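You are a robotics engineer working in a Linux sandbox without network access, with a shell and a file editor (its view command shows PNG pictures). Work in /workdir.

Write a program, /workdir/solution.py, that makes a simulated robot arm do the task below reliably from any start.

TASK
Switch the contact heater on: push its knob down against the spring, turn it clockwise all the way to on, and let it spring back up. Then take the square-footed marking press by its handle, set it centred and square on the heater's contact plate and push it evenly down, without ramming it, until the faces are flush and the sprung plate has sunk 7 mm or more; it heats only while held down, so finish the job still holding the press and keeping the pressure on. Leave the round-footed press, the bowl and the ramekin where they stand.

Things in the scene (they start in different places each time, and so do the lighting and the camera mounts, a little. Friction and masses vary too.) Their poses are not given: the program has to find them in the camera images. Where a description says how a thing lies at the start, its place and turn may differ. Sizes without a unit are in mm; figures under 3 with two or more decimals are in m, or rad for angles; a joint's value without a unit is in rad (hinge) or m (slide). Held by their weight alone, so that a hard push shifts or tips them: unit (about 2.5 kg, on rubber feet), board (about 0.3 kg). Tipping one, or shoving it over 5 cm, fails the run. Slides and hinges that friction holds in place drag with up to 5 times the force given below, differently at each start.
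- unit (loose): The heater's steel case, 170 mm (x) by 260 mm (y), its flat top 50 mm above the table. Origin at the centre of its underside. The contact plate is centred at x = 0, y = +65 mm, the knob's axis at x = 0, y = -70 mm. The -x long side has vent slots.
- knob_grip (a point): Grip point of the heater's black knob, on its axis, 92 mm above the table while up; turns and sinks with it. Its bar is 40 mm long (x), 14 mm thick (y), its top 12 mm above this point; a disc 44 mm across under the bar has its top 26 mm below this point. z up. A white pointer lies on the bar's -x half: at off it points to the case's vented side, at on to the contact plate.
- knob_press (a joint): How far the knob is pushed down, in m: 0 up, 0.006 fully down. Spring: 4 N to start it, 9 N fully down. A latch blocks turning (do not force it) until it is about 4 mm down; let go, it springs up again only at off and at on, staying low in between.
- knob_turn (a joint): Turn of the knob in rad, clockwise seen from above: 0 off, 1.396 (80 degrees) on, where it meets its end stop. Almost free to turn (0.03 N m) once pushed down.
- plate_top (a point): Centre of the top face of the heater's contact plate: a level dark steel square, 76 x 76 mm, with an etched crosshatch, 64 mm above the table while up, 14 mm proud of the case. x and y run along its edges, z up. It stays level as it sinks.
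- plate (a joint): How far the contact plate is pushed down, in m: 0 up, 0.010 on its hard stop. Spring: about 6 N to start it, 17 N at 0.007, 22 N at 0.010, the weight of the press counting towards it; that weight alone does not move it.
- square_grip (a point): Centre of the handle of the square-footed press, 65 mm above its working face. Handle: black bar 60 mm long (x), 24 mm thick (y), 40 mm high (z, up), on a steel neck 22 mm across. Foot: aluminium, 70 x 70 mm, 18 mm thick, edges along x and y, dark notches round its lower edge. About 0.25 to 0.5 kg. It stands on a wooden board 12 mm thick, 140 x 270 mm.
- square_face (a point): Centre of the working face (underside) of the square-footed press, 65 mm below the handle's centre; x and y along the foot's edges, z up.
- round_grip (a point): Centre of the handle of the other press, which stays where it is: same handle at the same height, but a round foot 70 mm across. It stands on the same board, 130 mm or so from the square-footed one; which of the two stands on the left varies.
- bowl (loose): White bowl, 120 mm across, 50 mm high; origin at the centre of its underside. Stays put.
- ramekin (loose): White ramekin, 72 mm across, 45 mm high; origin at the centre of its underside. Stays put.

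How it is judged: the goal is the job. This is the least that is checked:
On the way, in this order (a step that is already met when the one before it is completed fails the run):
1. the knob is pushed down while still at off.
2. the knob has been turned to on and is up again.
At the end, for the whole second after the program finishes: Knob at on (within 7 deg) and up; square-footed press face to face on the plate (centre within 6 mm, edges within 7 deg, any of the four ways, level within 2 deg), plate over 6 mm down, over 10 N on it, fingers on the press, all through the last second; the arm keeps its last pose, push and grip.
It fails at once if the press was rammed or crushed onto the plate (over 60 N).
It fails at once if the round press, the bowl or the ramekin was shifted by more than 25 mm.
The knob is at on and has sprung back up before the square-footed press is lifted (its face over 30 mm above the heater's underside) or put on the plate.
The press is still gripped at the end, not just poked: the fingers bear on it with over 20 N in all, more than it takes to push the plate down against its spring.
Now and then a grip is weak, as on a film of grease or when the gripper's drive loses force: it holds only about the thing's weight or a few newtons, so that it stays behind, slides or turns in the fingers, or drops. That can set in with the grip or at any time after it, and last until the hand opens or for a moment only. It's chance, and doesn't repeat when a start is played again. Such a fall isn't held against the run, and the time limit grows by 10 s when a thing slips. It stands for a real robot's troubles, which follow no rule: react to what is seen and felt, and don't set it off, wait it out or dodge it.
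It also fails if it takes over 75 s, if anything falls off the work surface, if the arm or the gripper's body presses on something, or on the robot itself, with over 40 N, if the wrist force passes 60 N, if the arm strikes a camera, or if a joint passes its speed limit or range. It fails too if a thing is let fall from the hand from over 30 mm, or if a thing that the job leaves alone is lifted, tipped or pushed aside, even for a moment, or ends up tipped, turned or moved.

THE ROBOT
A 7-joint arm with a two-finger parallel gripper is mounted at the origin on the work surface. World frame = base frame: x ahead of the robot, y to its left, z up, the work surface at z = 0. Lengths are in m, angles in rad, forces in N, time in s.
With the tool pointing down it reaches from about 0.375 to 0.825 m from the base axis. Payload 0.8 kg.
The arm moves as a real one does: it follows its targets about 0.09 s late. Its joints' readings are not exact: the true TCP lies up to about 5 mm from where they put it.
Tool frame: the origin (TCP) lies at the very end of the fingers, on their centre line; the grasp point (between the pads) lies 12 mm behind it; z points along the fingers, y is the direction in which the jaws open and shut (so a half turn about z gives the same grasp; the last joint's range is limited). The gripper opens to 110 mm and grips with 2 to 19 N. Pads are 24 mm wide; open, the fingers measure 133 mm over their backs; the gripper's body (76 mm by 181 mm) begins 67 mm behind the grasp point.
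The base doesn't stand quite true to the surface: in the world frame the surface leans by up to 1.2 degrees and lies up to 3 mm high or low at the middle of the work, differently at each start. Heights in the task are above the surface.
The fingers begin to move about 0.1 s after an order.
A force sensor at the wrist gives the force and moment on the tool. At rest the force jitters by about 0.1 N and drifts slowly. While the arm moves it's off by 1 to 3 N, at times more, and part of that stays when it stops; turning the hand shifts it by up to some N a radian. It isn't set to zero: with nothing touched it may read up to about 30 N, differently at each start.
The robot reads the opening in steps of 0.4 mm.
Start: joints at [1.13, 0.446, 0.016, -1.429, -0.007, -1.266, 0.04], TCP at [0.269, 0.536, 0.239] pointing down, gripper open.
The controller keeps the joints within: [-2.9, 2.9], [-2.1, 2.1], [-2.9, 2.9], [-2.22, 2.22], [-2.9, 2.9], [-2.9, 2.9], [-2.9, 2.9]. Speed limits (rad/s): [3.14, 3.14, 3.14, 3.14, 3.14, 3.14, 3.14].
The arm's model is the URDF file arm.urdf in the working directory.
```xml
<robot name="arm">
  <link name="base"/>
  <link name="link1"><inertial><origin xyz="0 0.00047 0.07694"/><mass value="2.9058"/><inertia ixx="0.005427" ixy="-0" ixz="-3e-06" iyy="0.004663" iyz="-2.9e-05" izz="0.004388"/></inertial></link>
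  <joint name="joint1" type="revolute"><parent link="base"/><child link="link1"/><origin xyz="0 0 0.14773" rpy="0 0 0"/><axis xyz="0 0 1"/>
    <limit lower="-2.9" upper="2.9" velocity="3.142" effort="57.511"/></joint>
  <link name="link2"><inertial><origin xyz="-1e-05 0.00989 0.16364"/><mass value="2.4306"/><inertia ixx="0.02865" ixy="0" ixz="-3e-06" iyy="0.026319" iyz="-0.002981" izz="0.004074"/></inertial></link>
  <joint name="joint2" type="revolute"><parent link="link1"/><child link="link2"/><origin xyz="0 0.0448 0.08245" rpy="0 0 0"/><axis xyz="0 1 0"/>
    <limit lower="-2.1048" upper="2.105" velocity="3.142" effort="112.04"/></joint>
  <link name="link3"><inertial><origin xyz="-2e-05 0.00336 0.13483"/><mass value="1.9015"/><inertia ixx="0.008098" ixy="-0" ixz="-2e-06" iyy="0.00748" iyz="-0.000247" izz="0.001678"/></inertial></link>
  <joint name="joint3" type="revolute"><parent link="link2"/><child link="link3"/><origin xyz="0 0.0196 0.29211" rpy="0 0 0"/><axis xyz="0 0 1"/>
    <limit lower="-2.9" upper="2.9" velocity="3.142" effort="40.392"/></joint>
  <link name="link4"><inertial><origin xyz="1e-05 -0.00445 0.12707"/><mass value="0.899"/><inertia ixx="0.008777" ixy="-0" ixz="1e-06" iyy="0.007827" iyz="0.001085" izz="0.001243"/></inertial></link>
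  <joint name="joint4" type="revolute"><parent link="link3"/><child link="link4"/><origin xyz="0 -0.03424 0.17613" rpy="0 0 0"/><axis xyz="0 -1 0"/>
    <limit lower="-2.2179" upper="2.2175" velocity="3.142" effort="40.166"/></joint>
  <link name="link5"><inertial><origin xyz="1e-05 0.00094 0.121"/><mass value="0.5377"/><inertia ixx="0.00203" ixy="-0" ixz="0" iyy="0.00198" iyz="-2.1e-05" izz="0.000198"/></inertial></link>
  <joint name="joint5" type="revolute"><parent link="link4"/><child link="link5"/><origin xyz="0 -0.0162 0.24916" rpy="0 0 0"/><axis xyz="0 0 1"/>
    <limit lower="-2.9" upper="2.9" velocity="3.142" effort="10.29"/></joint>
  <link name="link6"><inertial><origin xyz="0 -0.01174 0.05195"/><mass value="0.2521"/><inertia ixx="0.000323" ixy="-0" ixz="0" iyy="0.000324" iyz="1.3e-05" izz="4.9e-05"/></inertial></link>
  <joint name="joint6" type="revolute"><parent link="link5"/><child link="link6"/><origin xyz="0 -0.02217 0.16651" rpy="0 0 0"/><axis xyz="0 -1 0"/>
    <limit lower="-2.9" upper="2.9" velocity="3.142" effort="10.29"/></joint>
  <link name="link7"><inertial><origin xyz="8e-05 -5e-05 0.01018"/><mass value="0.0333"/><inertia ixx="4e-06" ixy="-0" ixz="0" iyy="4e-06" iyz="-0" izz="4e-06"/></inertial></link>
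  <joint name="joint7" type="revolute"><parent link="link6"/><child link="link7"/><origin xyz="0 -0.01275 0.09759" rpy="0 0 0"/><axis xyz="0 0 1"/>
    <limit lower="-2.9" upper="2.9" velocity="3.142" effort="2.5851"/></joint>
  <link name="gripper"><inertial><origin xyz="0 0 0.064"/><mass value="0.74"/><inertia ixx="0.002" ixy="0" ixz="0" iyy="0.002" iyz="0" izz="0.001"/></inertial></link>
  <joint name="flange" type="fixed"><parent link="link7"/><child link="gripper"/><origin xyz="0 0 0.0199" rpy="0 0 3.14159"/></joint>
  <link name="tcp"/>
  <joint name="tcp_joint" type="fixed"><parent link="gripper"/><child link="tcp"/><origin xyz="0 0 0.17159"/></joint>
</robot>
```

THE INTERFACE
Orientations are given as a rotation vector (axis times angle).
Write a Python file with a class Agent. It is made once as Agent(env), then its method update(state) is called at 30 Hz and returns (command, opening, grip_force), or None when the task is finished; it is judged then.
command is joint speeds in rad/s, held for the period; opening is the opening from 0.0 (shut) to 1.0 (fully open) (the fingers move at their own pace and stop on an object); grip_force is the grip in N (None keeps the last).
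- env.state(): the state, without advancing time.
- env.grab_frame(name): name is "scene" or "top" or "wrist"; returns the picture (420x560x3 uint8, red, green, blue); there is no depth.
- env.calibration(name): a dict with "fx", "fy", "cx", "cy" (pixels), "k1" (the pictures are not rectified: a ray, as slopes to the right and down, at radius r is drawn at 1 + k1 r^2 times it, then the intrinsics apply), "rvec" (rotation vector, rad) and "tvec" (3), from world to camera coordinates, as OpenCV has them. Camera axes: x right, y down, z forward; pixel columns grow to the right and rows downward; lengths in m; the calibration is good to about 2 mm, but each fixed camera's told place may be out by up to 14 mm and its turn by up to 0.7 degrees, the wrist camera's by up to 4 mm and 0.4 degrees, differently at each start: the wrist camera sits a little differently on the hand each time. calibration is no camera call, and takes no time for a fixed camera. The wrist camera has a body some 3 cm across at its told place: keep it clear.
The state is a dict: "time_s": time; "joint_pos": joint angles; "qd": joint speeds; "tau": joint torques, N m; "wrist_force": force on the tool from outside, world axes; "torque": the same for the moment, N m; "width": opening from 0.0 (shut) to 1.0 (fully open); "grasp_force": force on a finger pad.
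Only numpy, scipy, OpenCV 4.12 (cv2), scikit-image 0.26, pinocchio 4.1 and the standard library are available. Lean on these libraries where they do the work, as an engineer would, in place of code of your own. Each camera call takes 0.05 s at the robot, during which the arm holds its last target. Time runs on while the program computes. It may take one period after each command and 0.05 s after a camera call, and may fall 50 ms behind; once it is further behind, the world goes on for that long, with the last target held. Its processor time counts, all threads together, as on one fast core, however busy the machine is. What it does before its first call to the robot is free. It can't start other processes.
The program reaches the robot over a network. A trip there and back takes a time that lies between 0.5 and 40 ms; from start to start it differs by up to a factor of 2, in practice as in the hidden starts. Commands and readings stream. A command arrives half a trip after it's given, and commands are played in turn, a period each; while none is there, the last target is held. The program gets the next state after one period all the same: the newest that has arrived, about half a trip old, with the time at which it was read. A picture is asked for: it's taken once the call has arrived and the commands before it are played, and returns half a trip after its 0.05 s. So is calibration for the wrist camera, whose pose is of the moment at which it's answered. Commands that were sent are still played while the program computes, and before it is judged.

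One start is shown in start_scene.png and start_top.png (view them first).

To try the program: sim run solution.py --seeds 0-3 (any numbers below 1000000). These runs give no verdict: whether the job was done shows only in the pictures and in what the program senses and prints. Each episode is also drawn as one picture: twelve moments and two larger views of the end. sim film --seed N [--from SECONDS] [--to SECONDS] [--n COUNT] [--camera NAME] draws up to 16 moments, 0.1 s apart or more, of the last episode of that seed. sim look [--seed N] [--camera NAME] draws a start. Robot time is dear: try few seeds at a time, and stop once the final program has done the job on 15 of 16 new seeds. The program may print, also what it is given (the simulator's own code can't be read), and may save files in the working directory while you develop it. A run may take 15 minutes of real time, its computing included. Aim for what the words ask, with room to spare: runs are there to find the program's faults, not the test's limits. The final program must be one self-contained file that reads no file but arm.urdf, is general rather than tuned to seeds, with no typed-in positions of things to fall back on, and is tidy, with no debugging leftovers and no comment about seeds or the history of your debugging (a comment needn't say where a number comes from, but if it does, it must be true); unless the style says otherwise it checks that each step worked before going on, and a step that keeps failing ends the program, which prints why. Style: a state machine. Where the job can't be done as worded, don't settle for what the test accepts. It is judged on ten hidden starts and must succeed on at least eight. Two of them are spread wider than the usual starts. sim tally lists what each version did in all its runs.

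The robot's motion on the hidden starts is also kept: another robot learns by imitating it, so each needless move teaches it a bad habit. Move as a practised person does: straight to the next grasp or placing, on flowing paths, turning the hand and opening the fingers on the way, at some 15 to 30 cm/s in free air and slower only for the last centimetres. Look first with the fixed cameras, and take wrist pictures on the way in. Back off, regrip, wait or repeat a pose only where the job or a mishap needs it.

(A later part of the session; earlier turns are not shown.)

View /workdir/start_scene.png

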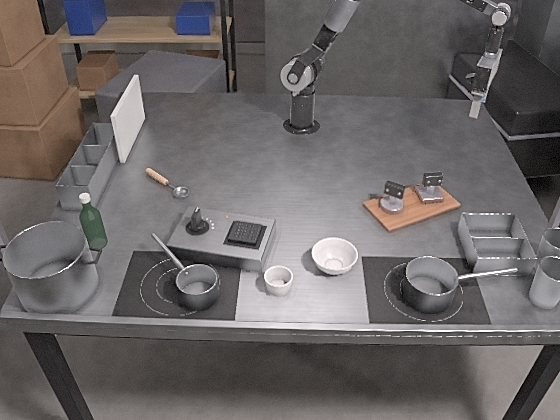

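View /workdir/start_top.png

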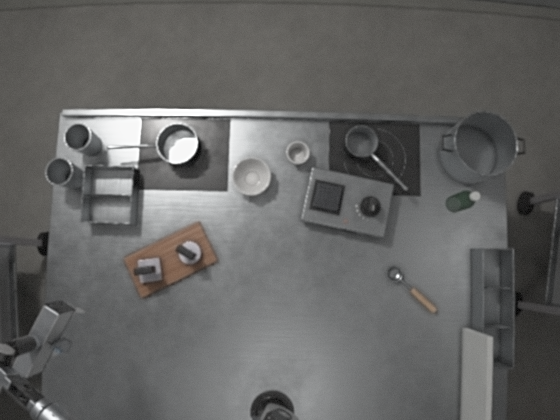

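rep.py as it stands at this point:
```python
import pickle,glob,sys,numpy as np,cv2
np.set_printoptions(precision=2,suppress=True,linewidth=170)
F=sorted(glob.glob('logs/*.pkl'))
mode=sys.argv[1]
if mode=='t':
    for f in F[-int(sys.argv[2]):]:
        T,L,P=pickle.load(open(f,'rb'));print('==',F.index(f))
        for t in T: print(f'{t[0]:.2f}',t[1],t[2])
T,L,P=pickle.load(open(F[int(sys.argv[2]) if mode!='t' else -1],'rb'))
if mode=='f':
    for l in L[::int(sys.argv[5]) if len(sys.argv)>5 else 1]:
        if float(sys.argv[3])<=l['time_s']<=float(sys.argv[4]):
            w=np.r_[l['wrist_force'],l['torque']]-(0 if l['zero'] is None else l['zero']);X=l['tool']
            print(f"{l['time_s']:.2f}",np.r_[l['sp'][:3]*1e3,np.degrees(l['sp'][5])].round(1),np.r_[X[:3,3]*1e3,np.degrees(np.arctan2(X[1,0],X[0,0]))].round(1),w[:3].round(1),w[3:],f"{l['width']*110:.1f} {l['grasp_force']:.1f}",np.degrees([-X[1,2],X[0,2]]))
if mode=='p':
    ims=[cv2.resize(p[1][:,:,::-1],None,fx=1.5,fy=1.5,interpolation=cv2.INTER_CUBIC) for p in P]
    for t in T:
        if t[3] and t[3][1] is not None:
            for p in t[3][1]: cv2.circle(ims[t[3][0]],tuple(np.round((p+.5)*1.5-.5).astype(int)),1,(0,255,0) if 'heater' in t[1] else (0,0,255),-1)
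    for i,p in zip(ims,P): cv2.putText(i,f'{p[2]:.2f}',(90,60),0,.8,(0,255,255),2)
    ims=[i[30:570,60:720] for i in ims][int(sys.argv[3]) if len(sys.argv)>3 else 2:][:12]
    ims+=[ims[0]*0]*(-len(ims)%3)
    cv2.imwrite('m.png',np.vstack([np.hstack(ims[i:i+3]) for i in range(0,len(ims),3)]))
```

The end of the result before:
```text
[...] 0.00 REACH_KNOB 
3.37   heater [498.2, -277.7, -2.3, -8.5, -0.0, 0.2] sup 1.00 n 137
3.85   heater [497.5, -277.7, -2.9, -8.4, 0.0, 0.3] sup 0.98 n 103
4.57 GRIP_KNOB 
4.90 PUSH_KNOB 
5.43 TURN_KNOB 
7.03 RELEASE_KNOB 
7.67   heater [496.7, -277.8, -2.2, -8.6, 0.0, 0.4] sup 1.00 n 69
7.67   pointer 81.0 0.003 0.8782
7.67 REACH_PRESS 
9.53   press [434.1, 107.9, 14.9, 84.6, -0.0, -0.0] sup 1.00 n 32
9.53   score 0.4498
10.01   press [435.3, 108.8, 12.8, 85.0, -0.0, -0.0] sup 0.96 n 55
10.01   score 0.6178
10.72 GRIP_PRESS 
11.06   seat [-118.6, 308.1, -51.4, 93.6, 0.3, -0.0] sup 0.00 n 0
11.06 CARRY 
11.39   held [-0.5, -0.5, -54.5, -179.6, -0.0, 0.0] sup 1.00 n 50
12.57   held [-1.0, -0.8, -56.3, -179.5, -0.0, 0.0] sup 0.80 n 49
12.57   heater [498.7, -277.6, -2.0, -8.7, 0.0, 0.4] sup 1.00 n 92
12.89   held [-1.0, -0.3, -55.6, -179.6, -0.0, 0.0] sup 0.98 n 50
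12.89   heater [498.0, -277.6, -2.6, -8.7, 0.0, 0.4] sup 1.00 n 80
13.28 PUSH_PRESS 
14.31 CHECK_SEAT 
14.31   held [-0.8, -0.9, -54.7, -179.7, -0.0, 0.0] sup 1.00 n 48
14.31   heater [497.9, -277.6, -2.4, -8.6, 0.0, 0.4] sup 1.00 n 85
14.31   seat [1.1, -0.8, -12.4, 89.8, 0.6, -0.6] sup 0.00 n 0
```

```bash
cd /workdir; cat > crop.py <<'E'
import pickle,glob,sys,numpy as np,cv2
F=sorted(glob.glob('logs/*.pkl'));out=[]
for k in map(int,sys.argv[1:]):
    T,L,P=pickle.load(open(F[k],'rb'));row=[]
    for t in [t for t in T if 'held' in t[1]][:4]:
        im=cv2.resize(P[t[3][0]][1][:,:,::-1],None,fx=2.5,fy=2.5,interpolation=cv2.INTER_CUBIC)
        for p in t[3][1][::2]: cv2.circle(im,tuple(np.round((p+.5)*2.5-.5).astype(int)),1,(0,0,255),-1)
        row.append(im[400:780,360:840])
    out.append(np.hstack(row))
cv2.imwrite('m.png',np.vstack(out))
E
python crop.py 2 3 4 5 7; python rep.py f 3 11.2 14.4 2
```

View /workdir/m.png

```text
11.24 [583.1 317.1 134.2 -13.4] [583.7 317.2 141.9 -13.5] [-0.2  0.2  1.2] [ 0.04 -0.01  0.01] 23.8 18.9 [-0.08  0.17]
11.31 [583.5 317.1 127.8 -13.3] [584.3 317.5 139.6 -13.4] [0.  0.2 1.5] [ 0.04 -0.03  0.01] 23.8 18.9 [-0.12  0.26]
11.38 [583.6 317.1 122.9 -13.3] [584.8 317.6 134.5 -13.4] [-0.5  0.6  1.1] [ 0.05 -0.04 -0.01] 23.8 18.9 [-0.13  0.27]
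11.44 [583.6 317.1 119.4 -13.3] [584.5 317.3 127.8 -13.3] [0.2 0.7 0.4] [ 0.03 -0.03  0.  ] 23.8 18.9 [-0.07  0.15]
11.51 [583.6 317.1 117.4 -13.3] [583.9 317.  122.2 -13.3] [ 0.7  0.6 -0.3] [ 0.02 -0.02 -0.  ] 23.8 18.9 [0.   0.02]
11.57 [583.6 317.2 115.6 -13.3] [583.6 317.  118.8 -13.3] [ 0.1  0.1 -0.1] [ 0.03 -0.02  0.01] 23.8 18.9 [ 0.02 -0.02]
11.64 [583.6 317.2 113.7 -13.3] [583.8 317.1 117.  -13.3] [0.5 0.1 0.4] [ 0.03 -0.04  0.01] 23.8 18.9 [0.   0.02]
11.71 [583.4 317.2 111.8 -13.3] [584.1 317.4 115.7 -13.3] [0.5 0.4 0.8] [ 0.04 -0.04 -0.  ] 23.8 18.9 [-0.03  0.08]
11.78 [583.2 317.1 110.  -13.3] [584.3 317.5 114.7 -13.3] [-1.1 -0.   7.1] [-0.16  0.31 -0.01] 23.8 19.0 [-0.04  0.12]
11.84 [582.9 316.9 108.1 -13.3] [584.9 317.6 114.3 -13.3] [-1.  -0.3  8. ] [-0.24  0.36 -0.03] 23.8 19.0 [-0.09  0.26]
11.91 [582.4 316.8 106.2 -13.3] [585.  317.7 113.1 -13.3] [-1.5 -0.3 10.1] [-0.27  0.43 -0.03] 23.8 19.0 [-0.12  0.32]
11.97 [582.  316.6 104.4 -13.3] [584.9 317.7 111.6 -13.3] [-0.6  0.1 12.1] [-0.26  0.42 -0.05] 23.8 19.0 [-0.12  0.36]
12.04 [581.5 316.4 102.7 -13.3] [585.  317.6 110.4 -13.3] [-1.2 -0.2 13.8] [-0.29  0.48 -0.05] 23.8 19.0 [-0.13  0.4 ]
12.11 [581.1 316.3 101.2 -13.3] [584.9 317.6 109.4 -13.3] [-1.4 -0.1 15.4] [-0.3   0.54 -0.06] 23.8 19.0 [-0.12  0.42]
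12.18 [580.6 316.1 100.  -13.3] [584.9 317.6 108.5 -13.3] [-1.6  0.1 16.9] [-0.31  0.56 -0.06] 23.8 19.1 [-0.12  0.46]
12.24 [580.2 315.9  98.8 -13.3] [584.9 317.7 107.8 -13.3] [-1.3  0.3 17.8] [-0.29  0.56 -0.07] 23.8 19.1 [-0.11  0.48]
12.31 [579.7 315.8  97.9 -13.3] [584.9 317.7 107.2 -13.3] [-1.4 -0.  18.9] [-0.27  0.54 -0.07] 23.8 19.0 [-0.1  0.5]
12.38 [579.2 315.6  97.4 -13.3] [584.9 317.7 106.6 -13.3] [-1.   0.  19.9] [-0.25  0.52 -0.08] 23.8 19.0 [-0.07  0.51]
12.44 [578.8 315.5  96.9 -13.3] [584.9 317.7 106.3 -13.4] [-0.8  0.3 20.1] [-0.21  0.45 -0.07] 23.8 19.0 [-0.07  0.52]
12.51 [578.3 315.3  96.8 -13.3] [584.8 317.6 106.1 -13.4] [-0.2  0.4 20.4] [-0.16  0.36 -0.07] 23.8 19.0 [-0.05  0.52]
12.57 [577.8 315.2  96.7 -13.3] [584.9 317.6 106.1 -13.4] [ 0.3  0.6 20.5] [-0.15  0.28 -0.06] 23.8 19.0 [-0.05  0.52]
12.64 [577.4 315.   96.7 -13.3] [584.8 317.6 106.1 -13.4] [ 0.4  0.6 20.4] [-0.13  0.24 -0.04] 23.8 19.0 [-0.04  0.53]
12.71 [576.9 314.9  96.2 -13.3] [584.8 317.6 106.1 -13.4] [ 1.2  1.  20.3] [-0.06  0.07 -0.05] 23.8 19.0 [-0.04  0.53]
12.78 [576.5 314.8  96.  -13.3] [584.8 317.6 106.2 -13.4] [ 2.2  1.3 20.5] [ 0.02 -0.09 -0.04] 23.8 19.0 [-0.03  0.53]
12.84 [576.  314.6  95.9 -13.3] [584.8 317.6 105.9 -13.4] [ 3.3  1.7 20.6] [ 0.13 -0.31 -0.04] 23.8 19.0 [-0.02  0.51]
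12.91 [575.6 314.5  95.9 -13.3] [584.7 317.6 105.9 -13.3] [ 4.4  2.2 20.8] [ 0.27 -0.55 -0.01] 23.8 19.0 [-0.01  0.49]
12.97 [575.3 314.4  95.9 -13.3] [584.3 317.4 105.7 -13.3] [ 4.6  2.2 21.1] [ 0.28 -0.63  0.  ] 23.8 19.0 [0.03 0.4 ]
13.04 [575.1 314.4  95.9 -13.3] [583.8 317.2 105.6 -13.3] [ 4.8  2.  21.1] [ 0.32 -0.71  0.01] 23.8 19.0 [0.07 0.3 ]
13.11 [575.1 314.4  95.9 -13.3] [583.4 317.  105.5 -13.3] [ 4.8  2.  21.2] [ 0.37 -0.79 -0.  ] 23.8 18.9 [0.11 0.21]
13.18 [575.2 314.6  96.  -13.3] [582.9 316.8 105.3 -13.3] [ 5.   1.9 21.5] [ 0.43 -0.87  0.01] 23.8 18.9 [0.15 0.1 ]
13.24 [575.4 314.6  96.  -13.3] [582.5 316.8 105.1 -13.3] [ 4.8  1.6 21.3] [ 0.41 -0.92 -0.  ] 23.8 18.9 [0.18 0.01]
13.36 [575.4 314.6  96.  -13.3] [582.5 316.7 105.1 -13.3] [ 4.3  1.3 21.8] [ 0.35 -0.87 -0.01] 23.8 18.9 [ 0.21 -0.06]
13.43 [575.4 314.6  97.  -13.3] [582.6 316.7 105.1 -13.3] [ 4.4  1.6 21.9] [ 0.38 -0.87  0.01] 23.8 18.9 [ 0.2  -0.07]
13.49 [575.4 314.6  99.  -13.3] [582.6 316.7 105.2 -13.3] [ 4.7  1.8 21.5] [ 0.44 -0.96  0.02] 23.8 18.9 [ 0.2  -0.08]
13.56 [575.4 314.6 101.  -13.3] [582.6 316.7 105.7 -13.3] [ 5.2  2.  20.8] [ 0.45 -1.04  0.01] 23.8 19.0 [ 0.22 -0.12]
13.62 [575.4 314.6 103.  -13.3] [582.2 316.5 106.1 -13.3] [ 4.5  2.2 19.9] [ 0.49 -1.07  0.01] 23.8 19.0 [ 0.28 -0.25]
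13.69 [575.4 314.6 105.  -13.3] [581.7 316.3 106.6 -13.3] [ 4.3  2.2 19.3] [ 0.49 -1.07 -0.  ] 23.8 19.0 [ 0.33 -0.37]
13.76 [575.4 314.6 107.  -13.3] [581.1 316.1 107.4 -13.3] [ 3.8  1.5 17.5] [ 0.51 -1.   -0.  ] 23.8 19.0 [ 0.39 -0.5 ]
13.82 [575.4 314.6 109.  -13.3] [580.4 315.8 108.5 -13.3] [ 3.8  1.3 16. ] [ 0.53 -0.96  0.  ] 23.8 19.0 [ 0.43 -0.61]
13.89 [575.4 314.6 111.  -13.3] [579.6 315.5 109.5 -13.4] [ 3.4  1.6 14.3] [ 0.55 -0.9  -0.01] 23.8 19.0 [ 0.48 -0.74]
13.96 [575.4 314.6 113.  -13.3] [578.9 315.2 110.5 -13.4] [ 2.8  1.4 12.9] [ 0.58 -0.87 -0.04] 23.8 19.0 [ 0.53 -0.87]
14.03 [575.4 314.6 115.  -13.3] [578.1 314.9 111.5 -13.4] [ 2.3  1.5 11.4] [ 0.59 -0.82 -0.04] 23.8 19.0 [ 0.58 -0.99]
14.09 [575.4 314.6 117.  -13.3] [577.3 314.5 112.6 -13.4] [2.6 1.8 9.6] [ 0.54 -0.71 -0.02] 23.8 19.0 [ 0.64 -1.12]
14.16 [575.4 314.6 119.  -13.3] [576.5 314.1 113.6 -13.4] [2.3 1.4 8.2] [ 0.46 -0.71 -0.03] 23.8 19.0 [ 0.71 -1.25]
14.22 [575.4 314.6 120.  -13.3] [575.5 313.5 114.8 -13.4] [1.6 0.8 6.5] [ 0.35 -0.58 -0.01] 23.8 19.0 [ 0.81 -1.43]
14.29 [575.4 314.6 120.  -13.3] [574.  312.8 115.7 -13.4] [-0.6 -0.2  1.3] [ 0.05 -0.05 -0.01] 23.8 19.0 [ 0.92 -1.68]
14.36 [575.4 314.6 120.  -13.3] [573.6 312.7 116.1 -13.4] [-0.1 -0.3  4.2] [ 0.02 -0.04 -0.  ] 25.4 0.0 [ 0.96 -1.75]
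```

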